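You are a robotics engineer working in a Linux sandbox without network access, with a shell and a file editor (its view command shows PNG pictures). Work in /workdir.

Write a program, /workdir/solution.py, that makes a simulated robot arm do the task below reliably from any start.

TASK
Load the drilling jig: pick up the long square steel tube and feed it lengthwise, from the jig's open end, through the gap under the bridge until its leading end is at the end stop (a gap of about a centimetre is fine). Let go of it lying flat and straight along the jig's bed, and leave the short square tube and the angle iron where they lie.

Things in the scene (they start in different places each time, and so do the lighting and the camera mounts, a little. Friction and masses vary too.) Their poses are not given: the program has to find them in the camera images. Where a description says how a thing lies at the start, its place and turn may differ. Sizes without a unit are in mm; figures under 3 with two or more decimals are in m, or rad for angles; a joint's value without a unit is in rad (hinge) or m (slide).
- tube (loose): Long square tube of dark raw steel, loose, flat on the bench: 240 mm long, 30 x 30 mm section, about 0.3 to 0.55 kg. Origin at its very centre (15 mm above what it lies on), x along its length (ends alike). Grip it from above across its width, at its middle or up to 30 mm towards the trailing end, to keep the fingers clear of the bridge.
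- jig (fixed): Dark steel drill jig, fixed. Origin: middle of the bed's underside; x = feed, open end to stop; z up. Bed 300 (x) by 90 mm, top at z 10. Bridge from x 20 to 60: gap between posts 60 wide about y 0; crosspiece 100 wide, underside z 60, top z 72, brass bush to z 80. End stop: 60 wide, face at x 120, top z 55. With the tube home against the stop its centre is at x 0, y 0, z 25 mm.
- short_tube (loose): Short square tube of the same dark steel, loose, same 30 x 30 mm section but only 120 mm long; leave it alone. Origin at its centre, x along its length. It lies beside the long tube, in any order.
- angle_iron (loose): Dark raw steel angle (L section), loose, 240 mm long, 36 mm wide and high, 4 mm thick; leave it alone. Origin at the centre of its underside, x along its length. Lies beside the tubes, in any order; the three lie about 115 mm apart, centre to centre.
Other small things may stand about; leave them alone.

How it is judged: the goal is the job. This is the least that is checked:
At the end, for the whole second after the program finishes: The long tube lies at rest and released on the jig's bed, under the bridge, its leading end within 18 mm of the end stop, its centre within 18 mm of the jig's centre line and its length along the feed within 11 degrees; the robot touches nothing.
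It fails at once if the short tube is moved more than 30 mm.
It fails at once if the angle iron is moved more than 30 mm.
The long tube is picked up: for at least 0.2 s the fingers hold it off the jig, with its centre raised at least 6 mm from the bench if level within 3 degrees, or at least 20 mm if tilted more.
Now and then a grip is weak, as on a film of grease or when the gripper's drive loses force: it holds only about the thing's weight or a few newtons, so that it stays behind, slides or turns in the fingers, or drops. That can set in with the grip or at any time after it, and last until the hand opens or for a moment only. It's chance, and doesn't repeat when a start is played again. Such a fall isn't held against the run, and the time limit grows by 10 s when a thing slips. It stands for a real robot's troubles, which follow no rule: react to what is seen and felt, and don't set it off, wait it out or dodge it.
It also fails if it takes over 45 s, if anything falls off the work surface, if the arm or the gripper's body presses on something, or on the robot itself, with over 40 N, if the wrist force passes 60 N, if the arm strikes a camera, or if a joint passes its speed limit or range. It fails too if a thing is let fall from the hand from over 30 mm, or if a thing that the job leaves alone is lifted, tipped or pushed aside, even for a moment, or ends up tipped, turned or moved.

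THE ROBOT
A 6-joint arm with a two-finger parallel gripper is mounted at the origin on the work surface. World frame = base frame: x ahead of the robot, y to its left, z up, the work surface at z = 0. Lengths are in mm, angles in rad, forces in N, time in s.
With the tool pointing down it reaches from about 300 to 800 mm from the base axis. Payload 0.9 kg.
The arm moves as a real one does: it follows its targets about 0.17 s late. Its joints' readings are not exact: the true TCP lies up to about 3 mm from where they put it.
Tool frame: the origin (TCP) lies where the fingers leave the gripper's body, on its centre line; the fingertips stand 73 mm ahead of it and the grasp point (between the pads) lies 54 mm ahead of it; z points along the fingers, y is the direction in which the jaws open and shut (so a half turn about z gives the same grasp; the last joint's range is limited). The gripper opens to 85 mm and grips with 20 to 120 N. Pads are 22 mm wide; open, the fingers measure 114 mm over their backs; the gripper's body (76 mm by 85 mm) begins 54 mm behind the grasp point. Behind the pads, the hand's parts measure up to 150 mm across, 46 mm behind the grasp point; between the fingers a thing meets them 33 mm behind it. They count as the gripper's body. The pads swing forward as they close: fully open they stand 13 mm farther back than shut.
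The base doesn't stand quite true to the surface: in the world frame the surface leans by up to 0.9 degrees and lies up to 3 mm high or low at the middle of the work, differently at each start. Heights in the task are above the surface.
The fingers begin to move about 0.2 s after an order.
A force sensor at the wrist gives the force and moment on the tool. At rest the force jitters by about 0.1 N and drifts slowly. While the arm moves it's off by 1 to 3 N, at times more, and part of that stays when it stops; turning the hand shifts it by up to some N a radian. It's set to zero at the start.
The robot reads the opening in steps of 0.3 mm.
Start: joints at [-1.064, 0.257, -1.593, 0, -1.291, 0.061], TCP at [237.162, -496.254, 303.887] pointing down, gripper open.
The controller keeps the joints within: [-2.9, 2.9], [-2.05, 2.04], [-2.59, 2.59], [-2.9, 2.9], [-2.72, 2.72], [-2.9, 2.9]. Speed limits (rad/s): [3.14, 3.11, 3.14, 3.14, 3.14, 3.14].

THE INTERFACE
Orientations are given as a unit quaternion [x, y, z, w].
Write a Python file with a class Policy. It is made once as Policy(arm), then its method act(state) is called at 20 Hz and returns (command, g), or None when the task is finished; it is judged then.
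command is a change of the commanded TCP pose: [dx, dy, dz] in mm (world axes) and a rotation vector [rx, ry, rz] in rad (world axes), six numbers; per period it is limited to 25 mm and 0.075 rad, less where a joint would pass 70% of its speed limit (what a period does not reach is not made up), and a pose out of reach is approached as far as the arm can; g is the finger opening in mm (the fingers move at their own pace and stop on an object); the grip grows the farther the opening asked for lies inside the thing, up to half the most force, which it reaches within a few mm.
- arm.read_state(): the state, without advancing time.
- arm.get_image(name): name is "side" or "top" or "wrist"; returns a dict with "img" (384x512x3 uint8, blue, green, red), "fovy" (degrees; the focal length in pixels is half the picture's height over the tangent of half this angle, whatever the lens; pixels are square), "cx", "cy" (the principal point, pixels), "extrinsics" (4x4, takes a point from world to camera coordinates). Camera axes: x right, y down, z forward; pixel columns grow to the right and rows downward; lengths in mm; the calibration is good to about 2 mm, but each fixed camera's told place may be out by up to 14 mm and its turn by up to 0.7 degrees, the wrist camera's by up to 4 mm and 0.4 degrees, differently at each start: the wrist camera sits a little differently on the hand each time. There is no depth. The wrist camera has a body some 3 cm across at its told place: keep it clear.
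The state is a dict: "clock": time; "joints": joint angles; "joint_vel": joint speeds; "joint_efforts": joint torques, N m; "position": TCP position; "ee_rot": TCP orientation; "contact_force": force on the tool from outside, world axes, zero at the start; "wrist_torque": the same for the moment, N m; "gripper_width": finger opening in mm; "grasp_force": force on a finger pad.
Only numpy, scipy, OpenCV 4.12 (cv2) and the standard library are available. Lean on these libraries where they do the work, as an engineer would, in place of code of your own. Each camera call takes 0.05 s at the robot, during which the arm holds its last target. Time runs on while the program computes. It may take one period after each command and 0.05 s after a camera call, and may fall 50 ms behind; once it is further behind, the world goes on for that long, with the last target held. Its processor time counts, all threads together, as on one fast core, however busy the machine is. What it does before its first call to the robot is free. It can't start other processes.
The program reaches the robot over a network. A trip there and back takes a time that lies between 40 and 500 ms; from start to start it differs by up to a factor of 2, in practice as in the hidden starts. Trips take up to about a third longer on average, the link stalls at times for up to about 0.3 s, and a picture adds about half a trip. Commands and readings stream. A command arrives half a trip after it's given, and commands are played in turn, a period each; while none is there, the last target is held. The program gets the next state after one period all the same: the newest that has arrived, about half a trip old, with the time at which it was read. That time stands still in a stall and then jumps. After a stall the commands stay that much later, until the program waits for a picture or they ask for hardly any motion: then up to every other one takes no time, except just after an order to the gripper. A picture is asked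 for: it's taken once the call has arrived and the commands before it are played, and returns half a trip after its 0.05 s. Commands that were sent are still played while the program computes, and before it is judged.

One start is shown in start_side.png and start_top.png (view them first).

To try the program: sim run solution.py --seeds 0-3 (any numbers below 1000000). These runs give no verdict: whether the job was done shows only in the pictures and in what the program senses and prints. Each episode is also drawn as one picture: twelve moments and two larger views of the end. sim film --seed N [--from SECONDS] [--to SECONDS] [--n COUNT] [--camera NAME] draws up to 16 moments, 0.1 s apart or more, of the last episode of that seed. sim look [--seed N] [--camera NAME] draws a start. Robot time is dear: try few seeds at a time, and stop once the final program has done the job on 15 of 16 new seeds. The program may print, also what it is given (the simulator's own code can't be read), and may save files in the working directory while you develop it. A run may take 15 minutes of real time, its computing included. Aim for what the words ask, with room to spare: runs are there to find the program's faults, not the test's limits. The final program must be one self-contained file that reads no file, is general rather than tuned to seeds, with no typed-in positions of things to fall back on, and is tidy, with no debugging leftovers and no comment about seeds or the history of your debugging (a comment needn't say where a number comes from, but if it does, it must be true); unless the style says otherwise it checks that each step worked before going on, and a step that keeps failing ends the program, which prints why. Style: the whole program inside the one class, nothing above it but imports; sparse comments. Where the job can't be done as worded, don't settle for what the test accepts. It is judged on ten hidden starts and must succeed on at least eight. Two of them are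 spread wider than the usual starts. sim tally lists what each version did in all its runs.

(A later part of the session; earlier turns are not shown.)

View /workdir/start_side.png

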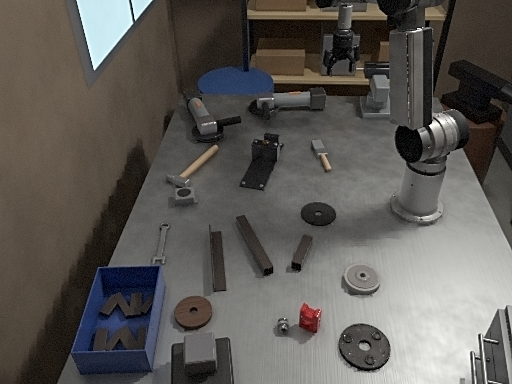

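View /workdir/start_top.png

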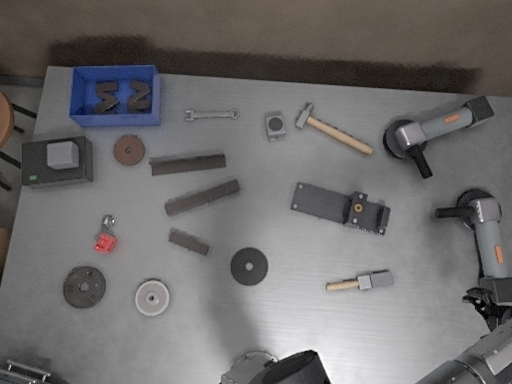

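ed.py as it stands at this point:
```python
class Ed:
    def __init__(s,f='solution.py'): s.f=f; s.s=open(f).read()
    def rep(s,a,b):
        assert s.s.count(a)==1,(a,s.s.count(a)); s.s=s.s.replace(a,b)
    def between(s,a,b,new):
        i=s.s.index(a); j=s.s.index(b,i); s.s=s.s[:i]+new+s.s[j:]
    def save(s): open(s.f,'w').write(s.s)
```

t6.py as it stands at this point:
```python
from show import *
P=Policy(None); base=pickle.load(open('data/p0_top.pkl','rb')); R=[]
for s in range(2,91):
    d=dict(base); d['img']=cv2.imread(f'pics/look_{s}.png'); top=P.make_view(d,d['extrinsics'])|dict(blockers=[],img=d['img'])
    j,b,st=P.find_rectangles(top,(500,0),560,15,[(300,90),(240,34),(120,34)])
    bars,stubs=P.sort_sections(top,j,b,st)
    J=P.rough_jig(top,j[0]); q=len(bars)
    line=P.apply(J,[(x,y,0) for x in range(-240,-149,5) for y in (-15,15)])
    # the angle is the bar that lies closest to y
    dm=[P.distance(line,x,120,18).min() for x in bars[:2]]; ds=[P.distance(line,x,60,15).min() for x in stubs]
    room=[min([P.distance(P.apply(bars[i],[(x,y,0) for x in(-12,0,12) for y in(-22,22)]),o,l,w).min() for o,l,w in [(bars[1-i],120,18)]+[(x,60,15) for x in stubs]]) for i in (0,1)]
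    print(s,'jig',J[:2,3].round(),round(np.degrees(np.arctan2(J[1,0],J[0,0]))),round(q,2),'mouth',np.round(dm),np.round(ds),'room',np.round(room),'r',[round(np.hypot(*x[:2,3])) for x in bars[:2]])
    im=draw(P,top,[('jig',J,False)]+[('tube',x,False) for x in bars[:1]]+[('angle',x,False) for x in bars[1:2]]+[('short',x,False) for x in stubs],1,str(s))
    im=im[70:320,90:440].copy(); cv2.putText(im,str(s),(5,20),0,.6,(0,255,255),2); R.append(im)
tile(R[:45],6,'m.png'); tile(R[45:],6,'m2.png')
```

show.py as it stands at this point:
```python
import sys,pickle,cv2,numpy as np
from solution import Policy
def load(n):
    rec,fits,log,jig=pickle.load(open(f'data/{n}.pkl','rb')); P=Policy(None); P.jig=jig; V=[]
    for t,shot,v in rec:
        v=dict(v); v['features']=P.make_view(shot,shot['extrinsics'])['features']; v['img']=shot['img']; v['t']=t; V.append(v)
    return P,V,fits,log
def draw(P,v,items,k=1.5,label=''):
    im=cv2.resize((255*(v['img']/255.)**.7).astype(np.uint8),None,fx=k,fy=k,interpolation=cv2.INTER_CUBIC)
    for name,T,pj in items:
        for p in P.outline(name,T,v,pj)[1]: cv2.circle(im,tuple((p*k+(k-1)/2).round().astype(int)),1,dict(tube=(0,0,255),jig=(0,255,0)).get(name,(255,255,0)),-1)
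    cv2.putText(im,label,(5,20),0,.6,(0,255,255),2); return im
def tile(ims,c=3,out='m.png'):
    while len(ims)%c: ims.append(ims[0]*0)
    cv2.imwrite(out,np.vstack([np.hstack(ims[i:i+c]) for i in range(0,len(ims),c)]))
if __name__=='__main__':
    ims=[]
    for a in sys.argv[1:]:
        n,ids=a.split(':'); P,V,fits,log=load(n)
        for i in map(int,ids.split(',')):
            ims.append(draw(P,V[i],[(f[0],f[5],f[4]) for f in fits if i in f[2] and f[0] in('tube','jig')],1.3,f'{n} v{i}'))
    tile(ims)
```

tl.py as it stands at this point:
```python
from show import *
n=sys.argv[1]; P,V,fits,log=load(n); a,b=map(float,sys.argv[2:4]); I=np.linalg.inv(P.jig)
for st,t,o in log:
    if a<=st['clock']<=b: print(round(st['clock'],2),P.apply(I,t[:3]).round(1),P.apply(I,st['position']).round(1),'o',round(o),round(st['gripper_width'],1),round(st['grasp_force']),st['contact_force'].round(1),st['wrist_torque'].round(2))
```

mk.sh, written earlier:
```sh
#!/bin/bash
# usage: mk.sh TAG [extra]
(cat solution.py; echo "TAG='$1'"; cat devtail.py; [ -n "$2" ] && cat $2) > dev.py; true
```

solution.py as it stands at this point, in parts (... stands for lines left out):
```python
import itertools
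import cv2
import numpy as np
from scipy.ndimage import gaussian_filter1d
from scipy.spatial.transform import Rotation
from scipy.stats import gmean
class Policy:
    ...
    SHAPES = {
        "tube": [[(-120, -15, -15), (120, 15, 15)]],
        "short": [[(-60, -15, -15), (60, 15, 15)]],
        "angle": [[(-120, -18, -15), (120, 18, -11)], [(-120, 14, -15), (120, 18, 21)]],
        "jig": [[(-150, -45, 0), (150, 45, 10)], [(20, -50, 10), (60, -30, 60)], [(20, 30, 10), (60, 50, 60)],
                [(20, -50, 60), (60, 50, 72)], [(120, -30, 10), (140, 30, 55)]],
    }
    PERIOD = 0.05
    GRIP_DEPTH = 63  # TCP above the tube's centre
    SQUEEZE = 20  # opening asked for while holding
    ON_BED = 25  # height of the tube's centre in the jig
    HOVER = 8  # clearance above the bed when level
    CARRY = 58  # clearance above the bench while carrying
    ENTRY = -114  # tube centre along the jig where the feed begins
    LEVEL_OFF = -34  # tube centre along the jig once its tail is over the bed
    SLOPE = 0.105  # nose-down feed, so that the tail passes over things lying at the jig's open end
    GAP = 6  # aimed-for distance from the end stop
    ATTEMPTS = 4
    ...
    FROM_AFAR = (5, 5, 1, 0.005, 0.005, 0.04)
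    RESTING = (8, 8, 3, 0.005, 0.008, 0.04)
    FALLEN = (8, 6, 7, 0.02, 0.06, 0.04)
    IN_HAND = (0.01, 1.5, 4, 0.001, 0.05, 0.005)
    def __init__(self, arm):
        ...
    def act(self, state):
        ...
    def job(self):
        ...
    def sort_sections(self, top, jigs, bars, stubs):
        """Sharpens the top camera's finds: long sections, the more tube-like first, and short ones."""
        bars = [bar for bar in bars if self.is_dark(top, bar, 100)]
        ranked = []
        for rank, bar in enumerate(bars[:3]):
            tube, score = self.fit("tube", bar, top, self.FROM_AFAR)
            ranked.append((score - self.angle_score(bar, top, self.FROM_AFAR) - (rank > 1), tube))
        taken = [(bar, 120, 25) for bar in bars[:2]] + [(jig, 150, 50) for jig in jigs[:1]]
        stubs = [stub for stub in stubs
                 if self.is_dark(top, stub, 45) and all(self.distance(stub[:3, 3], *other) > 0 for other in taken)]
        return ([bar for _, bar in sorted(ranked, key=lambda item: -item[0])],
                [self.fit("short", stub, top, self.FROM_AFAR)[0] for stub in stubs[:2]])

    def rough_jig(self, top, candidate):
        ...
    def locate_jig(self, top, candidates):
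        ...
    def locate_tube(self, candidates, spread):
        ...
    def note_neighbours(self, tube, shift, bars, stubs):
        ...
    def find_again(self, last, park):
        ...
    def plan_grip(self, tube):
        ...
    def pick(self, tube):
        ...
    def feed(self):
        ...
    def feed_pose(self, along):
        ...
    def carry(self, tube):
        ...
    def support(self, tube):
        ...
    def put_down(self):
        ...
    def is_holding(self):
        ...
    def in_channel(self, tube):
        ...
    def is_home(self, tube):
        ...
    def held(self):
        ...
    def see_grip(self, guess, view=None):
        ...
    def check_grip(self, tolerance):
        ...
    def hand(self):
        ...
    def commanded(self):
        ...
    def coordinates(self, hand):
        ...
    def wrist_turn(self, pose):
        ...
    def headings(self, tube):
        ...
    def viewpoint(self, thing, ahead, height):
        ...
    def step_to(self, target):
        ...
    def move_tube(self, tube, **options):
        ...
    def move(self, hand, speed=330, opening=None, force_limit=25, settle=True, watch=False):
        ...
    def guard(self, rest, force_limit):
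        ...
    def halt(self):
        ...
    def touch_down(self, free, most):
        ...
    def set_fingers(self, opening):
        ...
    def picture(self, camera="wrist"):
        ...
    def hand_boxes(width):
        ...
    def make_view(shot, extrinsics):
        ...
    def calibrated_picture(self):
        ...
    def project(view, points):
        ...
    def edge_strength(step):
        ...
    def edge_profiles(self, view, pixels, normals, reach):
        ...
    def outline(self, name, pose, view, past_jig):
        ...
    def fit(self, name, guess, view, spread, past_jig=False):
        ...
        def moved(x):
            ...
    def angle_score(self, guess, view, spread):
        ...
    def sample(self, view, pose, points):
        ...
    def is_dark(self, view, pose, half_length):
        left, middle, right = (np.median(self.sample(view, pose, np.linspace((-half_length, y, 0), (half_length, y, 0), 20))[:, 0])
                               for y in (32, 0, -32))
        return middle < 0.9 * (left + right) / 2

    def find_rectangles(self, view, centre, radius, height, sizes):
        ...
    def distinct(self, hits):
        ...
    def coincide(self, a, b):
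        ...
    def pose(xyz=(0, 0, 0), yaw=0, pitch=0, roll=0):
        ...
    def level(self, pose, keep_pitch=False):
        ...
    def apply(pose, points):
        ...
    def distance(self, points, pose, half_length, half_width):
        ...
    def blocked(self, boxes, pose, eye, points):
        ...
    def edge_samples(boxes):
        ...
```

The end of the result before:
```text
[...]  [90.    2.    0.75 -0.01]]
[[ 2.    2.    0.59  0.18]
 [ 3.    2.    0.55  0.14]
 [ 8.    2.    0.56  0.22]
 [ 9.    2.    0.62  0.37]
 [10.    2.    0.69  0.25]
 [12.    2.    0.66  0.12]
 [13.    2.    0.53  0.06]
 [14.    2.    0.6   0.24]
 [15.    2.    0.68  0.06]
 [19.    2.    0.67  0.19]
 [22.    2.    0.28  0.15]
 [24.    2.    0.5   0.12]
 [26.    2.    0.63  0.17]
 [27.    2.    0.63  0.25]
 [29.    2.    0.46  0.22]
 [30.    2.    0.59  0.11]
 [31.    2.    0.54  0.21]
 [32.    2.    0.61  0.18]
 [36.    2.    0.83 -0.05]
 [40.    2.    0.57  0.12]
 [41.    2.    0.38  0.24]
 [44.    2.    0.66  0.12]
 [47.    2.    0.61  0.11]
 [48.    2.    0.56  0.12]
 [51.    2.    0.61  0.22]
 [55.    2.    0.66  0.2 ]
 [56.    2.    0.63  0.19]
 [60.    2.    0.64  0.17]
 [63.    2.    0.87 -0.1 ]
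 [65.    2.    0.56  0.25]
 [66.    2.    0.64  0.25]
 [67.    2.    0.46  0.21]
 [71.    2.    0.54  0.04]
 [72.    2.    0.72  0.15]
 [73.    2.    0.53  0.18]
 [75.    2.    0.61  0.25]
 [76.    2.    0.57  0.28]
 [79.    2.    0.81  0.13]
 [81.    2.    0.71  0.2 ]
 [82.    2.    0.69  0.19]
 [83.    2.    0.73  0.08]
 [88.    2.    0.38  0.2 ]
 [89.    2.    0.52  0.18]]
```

```bash
cd /workdir; export OPENBLAS_NUM_THREADS=1; python3 - <<'E'
from ed import Ed
e=Ed()
e.rep('''        ranked = []
''','''        # The sections lie side by side, so finds far from the clearest one go to the back.
        bars = sorted(bars, key=lambda bar: np.linalg.norm(bar[:, 3] - bars[0][:, 3]) > 400)
        ranked = []
''')
e.rep('''            ranked.append((score - self.angle_score(bar, top, self.FROM_AFAR) - (rank > 1), tube))''','''            ranked.append((score - self.angle_score(bar, top, self.FROM_AFAR) - (rank > 1), tube))''')
e.rep('return middle < 0.9 * (left + right) / 2','return middle < 0.92 * (left + right) / 2')
e.save()
E
python3 t6.py > t6.out; awk -F'room' '{print $0}' t6.out | grep -E "^(14|65|72|79|19|55) "; ./mk.sh c; sim run dev.py --seeds 18,30,52,79 | grep -v "angle \["
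```

```text
14 jig [ 527. -276.] -80 3 mouth [330. 166.] [288. 258.] room [112. 140.] r [580, 354]
19 jig [ 533. -228.] -106 3 mouth [337. 122.] [177. 316.] room [82. 75.] r [525, 544]
55 jig [688. -88.] -101 3 mouth [ 82. 228.] [162. 511.] room [30. 50.] r [630, 495]
65 jig [ 550. -153.] -101 3 mouth [  0. 116.] [ 64. 360.] room [63. 57.] r [605, 497]
72 jig [ 549. -278.] -108 3 mouth [253. 294.] [217. 144.] room [121. 147.] r [537, 315]
79 jig [ 675. -245.] -108 3 mouth [244.  99.] [275.  63.] room [115.  92.] r [458, 687]
seed 18: ran (20.23 s, 1.2 s of it while the program computed)
  peaks (forces smoothed over 0.04 s; joint_speed as a share of its limit): {'wrist_N': 16.01, 'joint_speed': 0.49}
  printed:
    3.4 v2 jig [602.7, -236.2, 2.7, -104.7, 0.4, 0.7] 0.84
    3.4 v2 jig [602.8, -236.3, 2.8, -104.7, 0.4, 0.8] 0.85
    5.8 v3 tube [587.7, 231.5, 17.8, -15.8, -0.1, -0.1] 0.91
    grip [  3.   0. -63.] 52.0 cam [0.  0.2 0. ]
    8.8 v4 inhand [3.0, -0.2, -63.2, -0.1, -0.2, 0.0] 0.87 w 29.0 gf 63 [-1.6 -0.5 15.9]
    9.6 v5 inhand [3.0, -0.1, -63.7, -0.1, -0.5, 0.0] 0.94 w 29.0 gf 60 [ 0.1 -0.5 -4.3]
    10.3 v6 inhand [3.0, -0.2, -63.5, -0.1, -0.4, 0.0] 0.94 w 29.0 gf 60 [ 0.1 -0.5 -3.8]
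    10.8 v7 inhand [3.0, -0.2, -63.5, -0.1, -0.4, 0.0] 0.94 w 29.0 gf 60 [-0.5  0.2 -4.6]
    11.3 v8 inhand [3.0, -0.2, -63.5, -0.1, -0.5, 0.0] 0.86 w 29.0 gf 60 [-0.3  0.  -3.8]
    11.9 v9 inhand [3.0, -0.2, -63.3, -0.1, -0.4, 0.0] 0.73 w 29.0 gf 60 [-0.2  0.5 -3.8]
    12.9 v10 inhand [3.0, 0.4, -65.8, 0.0, 0.4, 0.0] 0.74 w 29.0 gf 60 [ 0.7  0.  -4.4]
    13.9 v11 inhand [3.0, -0.4, -64.7, -0.1, 0.4, 0.0] 0.7 w 29.0 gf 60 [ 0.4  0.3 -4.3]
    18.8 v12 tube [605.4, -229.3, 29.8, -104.7, 0.8, 0.0] 0.78
    Tube: 7.6 mm from the stop, 1.1 mm off the centre line, turned 0.1 degrees
    log c_19036.99
seed 30: ran (20.74 s, 1.07 s of it while the program computed)
  peaks (forces smoothed over 0.04 s; joint_speed as a share of its limit): {'wrist_N': 17.92, 'joint_speed': 0.38}
  printed:
    3.1 v2 jig [620.4, -100.2, -3.3, -87.0, -0.4, 0.8] 0.91
    3.1 v2 jig [620.5, -100.2, -3.3, -87.0, -0.4, 0.9] 0.92
    5.7 v3 tube [345.3, 373.2, 4.8, -18.4, -0.3, -0.1] 0.94
    grip [  3.   0. -63.] 52.0 cam [ 0.  -0.3  0. ]
    8.8 v4 inhand [3.0, -0.0, -63.1, -0.1, -0.8, 0.0] 0.88 w 29.0 gf 63 [-3.  -0.1 17.7]
    9.5 v5 inhand [3.0, 0.0, -63.4, -0.1, -0.9, 0.0] 0.92 w 29.0 gf 60 [-0.2 -0.4 -3.8]
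    10.2 v6 inhand [3.0, 0.0, -63.3, -0.1, -0.7, 0.0] 0.93 w 29.0 gf 60 [-0.1 -0.1 -2.7]
    10.7 v7 inhand [3.0, -0.0, -63.2, -0.1, -0.6, 0.0] 0.94 w 29.0 gf 60 [-0.6  0.8 -4.1]
    11.3 v8 inhand [3.0, -0.0, -63.1, -0.1, -0.7, 0.0] 0.94 w 29.0 gf 60 [-0.7  0.7 -3.8]
    11.8 v9 inhand [3.0, -0.0, -63.0, -0.1, -0.6, 0.0] 0.93 w 29.0 gf 60 [-1.6  0.5 -3.1]
    12.8 v10 inhand [3.0, -0.3, -62.6, -0.1, -0.5, 0.0] 0.47 w 29.0 gf 60 [ 0.2  0.2 -4. ]
    13.8 v11 inhand [3.0, 0.1, -63.0, -0.2, -0.9, 0.0] 0.41 w 29.0 gf 60 [ 0.3  0.2 -3.8]
    19.3 v12 tube [622.1, -90.0, 20.2, -86.7, -0.4, 0.1] 0.73
    Tube: 9.9 mm from the stop, 2.5 mm off the centre line, turned 0.3 degrees
    log c_19034.68
seed 52: ran (18.35 s, 1.07 s of it while the program computed)
  peaks (forces smoothed over 0.04 s; joint_speed as a share of its limit): {'wrist_N': 21.49, 'joint_speed': 0.54}
  printed:
    2.9 v2 jig [517.3, -68.7, -6.2, -107.1, 0.6, 0.1] 0.89
    2.9 v2 jig [517.2, -68.8, -6.4, -107.1, 0.8, 0.1] 0.9
    4.7 v3 tube [401.7, 187.5, 10.4, -54.7, 0.1, 0.2] 0.89
    grip [  3.   0. -63.] 52.0 cam [ 0.  -0.6  0. ]
    7.7 v4 inhand [3.0, 0.1, -63.9, -0.1, 0.3, -0.0] 0.87 w 29.3 gf 62 [-1.7 -0.7 20.7]
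    8.5 v5 inhand [3.0, 0.2, -64.2, -0.2, 0.3, -0.0] 0.92 w 29.0 gf 59 [ 0.1 -0.  -3.9]
    9.2 v6 inhand [3.0, 0.2, -64.3, -0.2, 0.4, -0.0] 0.95 w 29.0 gf 59 [ 0.2  0.2 -3. ]
    9.7 v7 inhand [3.0, 0.2, -64.1, -0.2, 0.6, -0.0] 0.95 w 29.0 gf 59 [-0.9  0.7 -4. ]
    10.2 v8 inhand [3.0, 0.2, -64.3, -0.2, 0.5, -0.0] 0.64 w 29.0 gf 59 [-0.7  0.5 -4. ]
    10.9 v9 inhand [3.0, -0.0, -63.9, -0.1, -0.1, -0.0] 0.61 w 29.0 gf 59 [-0.2 -0.1 -4. ]
    11.8 v10 inhand [3.0, 0.0, -63.4, -0.1, 0.2, -0.0] 0.6 w 29.0 gf 59 [ 0.   0.  -3.9]
    16.8 v11 tube [520.2, -63.6, 22.1, -107.0, 0.8, 0.0] 0.78
    Tube: 6.2 mm from the stop, 1.4 mm off the centre line, turned 0.2 degrees
    log c_19025.49
seed 79: ran (19.42 s, 1.2 s of it while the program computed)
  peaks (forces smoothed over 0.04 s; joint_speed as a share of its limit): {'wrist_N': 21.1, 'joint_speed': 0.45}
  printed:
    3.2 v2 jig [681.1, -224.3, -2.5, -106.5, -0.1, 0.3] 0.76
    3.2 v2 jig [681.1, -224.4, -2.5, -106.5, -0.1, 0.4] 0.76
    5.2 v3 tube [447.8, 83.3, 9.7, -91.3, -0.1, -0.0] 0.83
    grip [  3.   0. -63.] 52.0 cam [ 0.  -1.1  0. ]
    8.2 v4 inhand [3.0, -0.3, -62.6, -0.1, 0.8, -0.0] 0.66 w 29.0 gf 62 [-3.1  2.6 20.9]
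    8.9 v5 inhand [3.0, -0.2, -63.0, -0.1, 0.7, -0.0] 0.78 w 29.0 gf 60 [-0.  -0.1 -4.3]
    9.7 v6 inhand [3.0, -0.0, -63.7, -0.2, 0.3, -0.0] 0.94 w 29.0 gf 60 [ 0.  -0.2 -4. ]
    10.2 v7 inhand [3.0, -0.1, -63.6, -0.2, 0.5, -0.0] 0.94 w 29.0 gf 60 [-0.5  0.1 -4.7]
    10.8 v8 inhand [3.0, -0.1, -63.6, -0.2, 0.4, -0.0] 0.92 w 29.0 gf 60 [-0.4 -0.9 -4.2]
    11.8 v9 inhand [3.0, -0.3, -64.8, -0.1, 2.4, -0.0] 0.44 w 29.0 gf 60 [ 0.3 -0.4 -4.1]
    12.8 v10 inhand [3.0, 0.0, -63.2, -0.2, 0.8, -0.0] 0.54 w 29.0 gf 60 [ 0.1 -0.3 -4.4]
    17.9 v11 tube [685.1, -219.0, 25.4, -106.5, 0.7, 0.1] 0.82
    Tube: 6.2 mm from the stop, 2.5 mm off the centre line, turned 0.0 degrees
    log c_19028.74
seed 18 drawn, picture: /workdir/pics/film_15_18.png
seed 30 drawn, picture: /workdir/pics/film_15_30.png
seed 52 drawn, picture: /workdir/pics/film_15_52.png
seed 79 drawn, picture: /workdir/pics/film_15_79.png
4 run
```

```bash
cd /workdir; export OPENBLAS_NUM_THREADS=1; sim film --seed 30 --from 12.5 --to 18 --n 12 --camera side; python3 show.py c_19034.68:2,10,11,12 c_19028.74:2,9,10,11 c_19036.99:10; python3 tl.py c_19034.68 13.6 17.8 | awk 'NR%2'
```

View /workdir/m.png

```text
picture: /workdir/pics/part_0_30.png
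13.61 [-108.9   -0.   114.1] [-108.8    0.9  115.7] o 20 29.0 60 [ 0.5  0.1 -3.9] [-0.14  0.01 -0.01]
13.71 [-108.9   -0.   114.1] [-109.     0.6  115.4] o 20 29.0 60 [ 0.3  0.3 -4. ] [-0.14  0.01  0.01]
13.81 [-108.2   -0.   114. ] [-109.1    0.4  115.1] o 20 29.0 60 [ 0.3  0.2 -3.8] [-0.13  0.    0.  ]
14.06 [-103.1   -0.   113.4] [-109.     0.2  114.9] o 20 29.0 60 [ 0.1  0.2 -3.9] [-0.13  0.01  0.01]
14.16 [-94.   -0.  112.5] [-108.5    0.2  114.8] o 20 29.0 60 [ 0.3  0.2 -3.6] [-0.1  -0.02  0.01]
14.26 [-82.2  -0.  111.2] [-1.057e+02 -1.000e-01  1.142e+02] o 20 29.0 60 [ 0.3  0.6 -3.8] [-0.08 -0.01 -0.01]
14.36 [-69.2  -0.  109.9] [-99.2  -0.8 112.7] o 20 29.0 60 [ 0.4  0.8 -4. ] [-0.08  0.02  0.01]
14.46 [-56.2  -0.  108.5] [-89.3  -1.4 110.9] o 20 29.0 60 [ 0.3  0.5 -3.7] [-0.11  0.04  0.01]
14.55 [-44.5  -0.  107.3] [-78.1  -0.7 110.2] o 20 29.0 60 [ 0.6  0.6 -3.7] [-0.12  0.    0.01]
14.66 [-35.4  -0.  106.3] [-64.1  -0.2 109.3] o 20 29.0 60 [ 0.6 -0.2 -3.6] [-0.14  0.01  0.01]
14.76 [-30.2  -0.  105.8] [-5.170e+01 -1.000e-01  1.082e+02] o 20 29.0 60 [ 0.5 -0.1 -4.3] [-0.15 -0.01  0.01]
14.86 [-28.8  -0.  105. ] [-41.2  -0.  107.2] o 20 29.0 60 [ 0.1  0.3 -3.8] [-0.16 -0.    0.  ]
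14.96 [-24.8  -0.  100.9] [-33.8  -0.  106.5] o 20 29.0 60 [ 0.5 -0.2 -3.9] [-0.2   0.01 -0.01]
15.06 [-20.8  -0.   96.9] [-30.4  -0.2 105.8] o 20 29.0 60 [-0.   0.8 -3.8] [-0.11  0.03  0.03]
15.16 [-19.8  -0.   96.2] [-25.9   0.9 105.5] o 20 29.0 60 [ 0.6 -0.2 -3.4] [-0.09 -0.02  0.01]
15.26 [-17.5  -0.   96.2] [-21.5   1.8 103.1] o 20 29.0 60 [ 0.2 -0.3 -3.5] [-0.1  -0.01  0.01]
15.36 [-14.1  -0.   96.2] [-19.4   1.3  99.9] o 20 29.0 60 [ 0.   0.3 -3.8] [-0.03  0.01  0.01]
15.46 [-10.7  -0.   96.2] [-18.4   1.   98.3] o 20 29.0 60 [-0.1  1.  -4.5] [-0.    0.03  0.02]
15.56 [-8.5 -0.  96.2] [-17.3   0.9  97.6] o 20 29.0 60 [ 0.2  0.2 -3.8] [-0.01  0.    0.01]
15.66 [-8.1 -0.  96.2] [-15.7   0.5  97. ] o 20 29.0 60 [ 0.2  0.9 -3.9] [0.04 0.02 0.01]
15.76 [-8.1 -0.  96.2] [-12.3  -0.3  96.2] o 20 29.0 60 [ 0.1  0.4 -4.1] [-0.02  0.03  0.02]
15.86 [-8.1 -0.  96.2] [-9.7 -1.  95.7] o 20 29.0 60 [ 0.1 -0.1 -3.9] [-0.    0.02  0.01]
15.96 [-8.1 -0.  96.2] [-8.7 -1.2 95.6] o 20 29.0 60 [ 0.   0.1 -4.2] [-0.01  0.03  0.01]
16.06 [-8.1 -0.  95.2] [-8.3 -0.6 96. ] o 20 29.0 60 [-0.  0. -4.] [ 0.    0.02 -0.01]
16.16 [-8.1 -0.  94.2] [-8.2 -0.2 96.3] o 20 29.0 60 [ 0.2  0.1 -3.9] [-0.    0.01 -0.  ]
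16.26 [-8.2 -0.1 93.2] [-8.1 -0.1 96.3] o 20 29.0 60 [ 0.2  0.3 -3.8] [ 0.   -0.01  0.01]
16.36 [-8.2 -0.1 92.2] [-8.1 -0.3 95.6] o 20 29.0 60 [ 0.1  0.2 -3.7] [-0.    0.01 -0.  ]
16.46 [-8.2 -0.1 91.2] [-8.  -0.2 94.6] o 20 29.0 60 [ 0.2  0.3 -4.1] [0.02 0.01 0.  ]
16.56 [-8.2 -0.1 90.2] [-8.   0.  93.7] o 20 29.0 60 [ 0.   0.3 -4.1] [-0.01  0.02  0.01]
16.66 [-8.2 -0.1 89.2] [-7.9  0.2 92.9] o 20 29.0 60 [ 0.3  0.1 -4.1] [ 0.    0.01 -0.01]
16.76 [-8.2 -0.1 88.2] [-7.9  0.4 92. ] o 20 29.0 60 [ 0.2 -0.  -3.7] [0.02 0.01 0.01]
16.85 [-8.2 -0.1 87.2] [-7.9  0.5 91.2] o 20 29.0 60 [ 0.2  0.1 -3.7] [0.01 0.01 0.01]
16.96 [-8.2 -0.2 86.2] [-7.9  0.7 90.2] o 20 29.0 60 [ 0.4  0.4 -3.9] [0.   0.01 0.02]
17.06 [-8.2 -0.2 85.2] [-7.9  0.8 89.3] o 20 29.0 60 [ 0.2  0.2 -3.9] [0.03 0.   0.02]
17.16 [-8.2 -0.2 84.2] [-7.7  0.9 88.5] o 20 29.0 60 [ 0.   0.5 -1.2] [-0.26  0.08 -0.04]
17.26 [-7.7  1.  88.4] [-7.7  1.  88.4] o 44 29.0 62 [-1.6  1.3  7.7] [-0.15  0.47 -0.04]
17.36 [-7.7  1.  88.4] [-7.6  1.2 88.4] o 44 29.0 63 [-2.7  2.3 15.5] [ 0.03  0.76 -0.04]
17.46 [-7.7  1.  88.4] [-7.5  1.2 88.4] o 44 29.0 62 [-0.9  3.2 13.5] [ 0.2   0.39 -0.08]
17.56 [-7.7  1.  88.4] [-7.4  1.2 88.3] o 44 29.5 28 [2.5 0.7 1.4] [-0.22 -0.27 -0.03]
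17.66 [-7.7  1.  88.4] [-7.4  1.1 88.3] o 44 43.2 0 [0.9 0.1 1. ] [-0.   -0.03  0.  ]
17.76 [-7.7  1.  88.4] [-7.4  1.1 88.3] o 44 44.0 0 [0.3 0.1 0.5] [-0.    0.    0.01]
```

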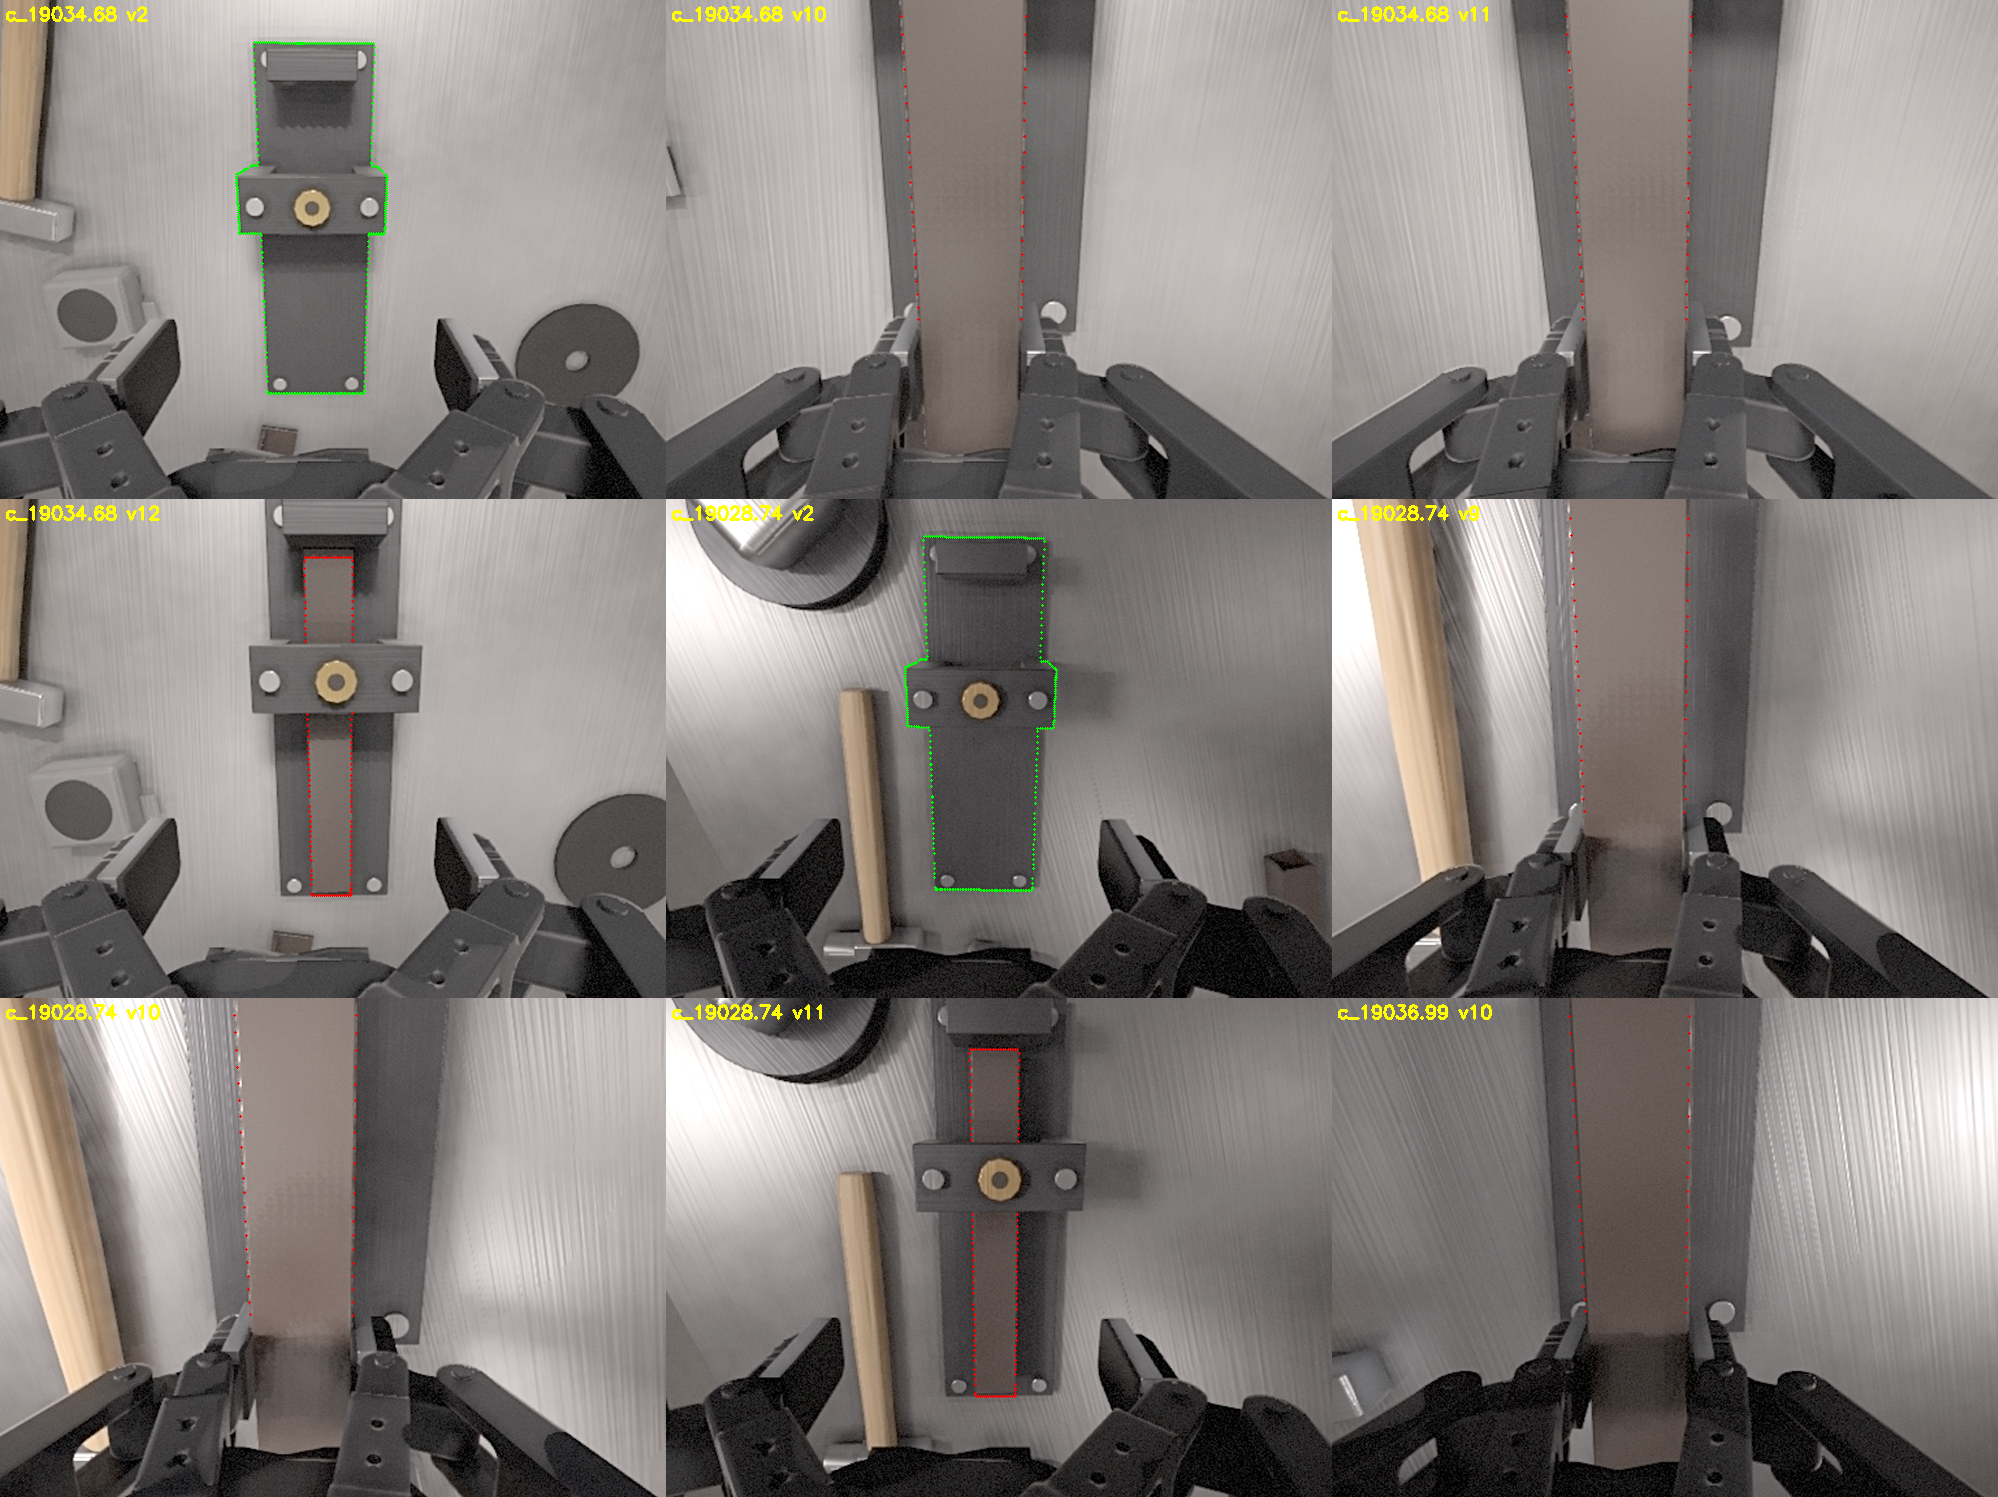

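```bash
cd /workdir; export OPENBLAS_NUM_THREADS=1; cat > t8.py <<'E'
from show import *
import glob,os
from scipy.spatial.transform import Rotation
np.set_printoptions(suppress=True,precision=2,linewidth=200)
def mkf(a,b,c): return staticmethod(lambda s: a*np.maximum(s[...,0],0)+b*np.hypot(s[...,0],s[...,1])+c*np.maximum(-s[...,1],0))
data=[load(os.path.basename(f)[:-4]) for f in sorted(glob.glob('data/[abc]_*'))]
for par in [(.5,.5,0),(.5,.5,.7),(.5,.5,1.5),(.3,.4,1.5),(.4,.3,2.5)]:
    Policy.edge_strength=mkf(*par); dev=[];sc=[];fin=[];tb=[];an=[];jg=[]
    for P,V,fits,log in data:
        ref=None
        for name,g,ids,sp,pj,T,q in fits:
            v=V[ids[0]]
            if ids[0]==0 or name not in('tube','jig'): continue
            T2,q2=P.fit(name,g,v,sp,pj)
            if name=='jig': jg.append(q2)
            elif sp[0]<.1:
                m=P.apply(np.linalg.inv(v['hand'])@T2,[(0,0,0),(80,0,0)])
                if ref is None: ref=m
                else: dev.append(np.abs(m-ref).max()); sc.append(q2)
            elif sp[1]==4: ref=None; fin.append(np.r_[(np.linalg.inv(P.jig)@T2)[[0,2],3],q2])
            else: (tb if P.angle_score(g,v,P.RESTING)<q2 else an).append(q2)
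    print(par,'dev',np.sort(dev)[-6:],'sc',np.sort(sc)[:6],'tube',min(tb),'angle',an,'jig',min(jg)); print(np.array(fin).T)
E
python3 t8.py
```

```text
(0.5, 0.5, 0) dev [2.44 3.23 3.33 4.03 4.17 4.29] sc [0.41 0.44 0.47 0.51 0.52 0.52] tube 0.6828290757872405 angle [np.float64(0.3590785084616047), np.float64(0.4042273071107845)] jig 0.760827365537969
[[  -6.77 -127.72 -127.91 -128.53 -128.84   -6.34   -5.65   -7.09   -7.61   -6.15   -6.22   -9.95   -7.62]
 [  26.75   24.14   23.98   24.25   24.19   28.58   30.32   26.21   27.74   28.43   27.96   23.52   26.92]
 [   0.64    0.76    0.75    0.78    0.75    0.76    0.76    0.77    0.79    0.78    0.82    0.73    0.78]]
(0.5, 0.5, 0.7) dev [1.89 1.97 2.16 2.2  2.99 3.12] sc [0.66 0.69 0.69 0.69 0.71 0.71] tube 0.8537814871667554 angle [np.float64(0.37223375283826954), np.float64(0.38312131962004947)] jig 0.7599196813316117
[[  -6.69 -127.66 -127.75 -128.48 -128.69   -6.37   -5.64   -7.09   -7.47   -6.1    -6.1    -9.96   -7.51]
 [  26.63   24.69   24.26   24.82   24.8    28.87   30.6    26.17   28.13   28.81   28.29   23.85   27.26]
 [   0.79    0.85    0.84    0.85    0.85    0.83    0.82    0.86    0.89    0.79    0.86    0.8     0.86]]
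(0.5, 0.5, 1.5) dev [1.9  1.91 1.96 2.01 2.44 2.7 ] sc [0.65 0.71 0.75 0.75 0.76 0.77] tube 0.902819838613886 angle [np.float64(0.39556488447594795), np.float64(0.4010737147700792)] jig 0.7623947810389342
[[  -6.72 -127.34 -127.83 -128.59 -128.77   -4.92   -5.77   -5.17   -6.86   -6.09   -5.77   -4.56   -7.51]
 [  27.5    26.21   26.32   26.7    26.5    31.34   31.75   29.12   29.56   29.91   29.76   29.8    28.5 ]
 [   0.84    0.81    0.86    0.84    0.88    0.8     0.8     0.83    0.79    0.8     0.77    0.85    0.87]]
(0.3, 0.4, 1.5) dev [1.85 1.88 1.98 2.14 2.48 2.77] sc [0.72 0.75 0.75 0.76 0.78 0.78] tube 0.8971830539306124 angle [np.float64(0.3516139678878279), np.float64(0.38265553924266577)] jig 0.6990741841977394
[[  -6.71 -126.99 -127.89 -128.61 -128.77   -5.06   -5.81   -5.4    -6.6    -6.24   -5.47   -4.63   -7.54]
 [  27.89   27.29   27.23   27.32   27.03   31.98   32.44   30.08   30.21   30.3    30.34   30.2    29.6 ]
 [   0.8     0.81    0.85    0.83    0.87    0.79    0.74    0.82    0.83    0.77    0.74    0.8     0.84]]
(0.4, 0.3, 2.5) dev [2.12 2.2  2.69 2.96 3.02 4.14] sc [0.72 0.75 0.75 0.78 0.79 0.79] tube 0.9275356901891109 angle [np.float64(0.3793686878434307), np.float64(0.3736677590017083)] jig 0.6981634809181453
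[[  -5.75 -126.92 -127.6  -127.98 -128.65   -5.38   -4.67   -5.45   -6.52   -5.35   -4.84   -4.76   -7.17]
 [  30.36   28.42   29.09   29.59   29.02   33.56   33.45   30.06   31.08   32.66   29.54   30.93   29.81]
 [   0.81    0.88    0.86    0.85    0.9     0.76    0.71    0.8     0.87    0.78    0.69    0.76    0.81]]
```

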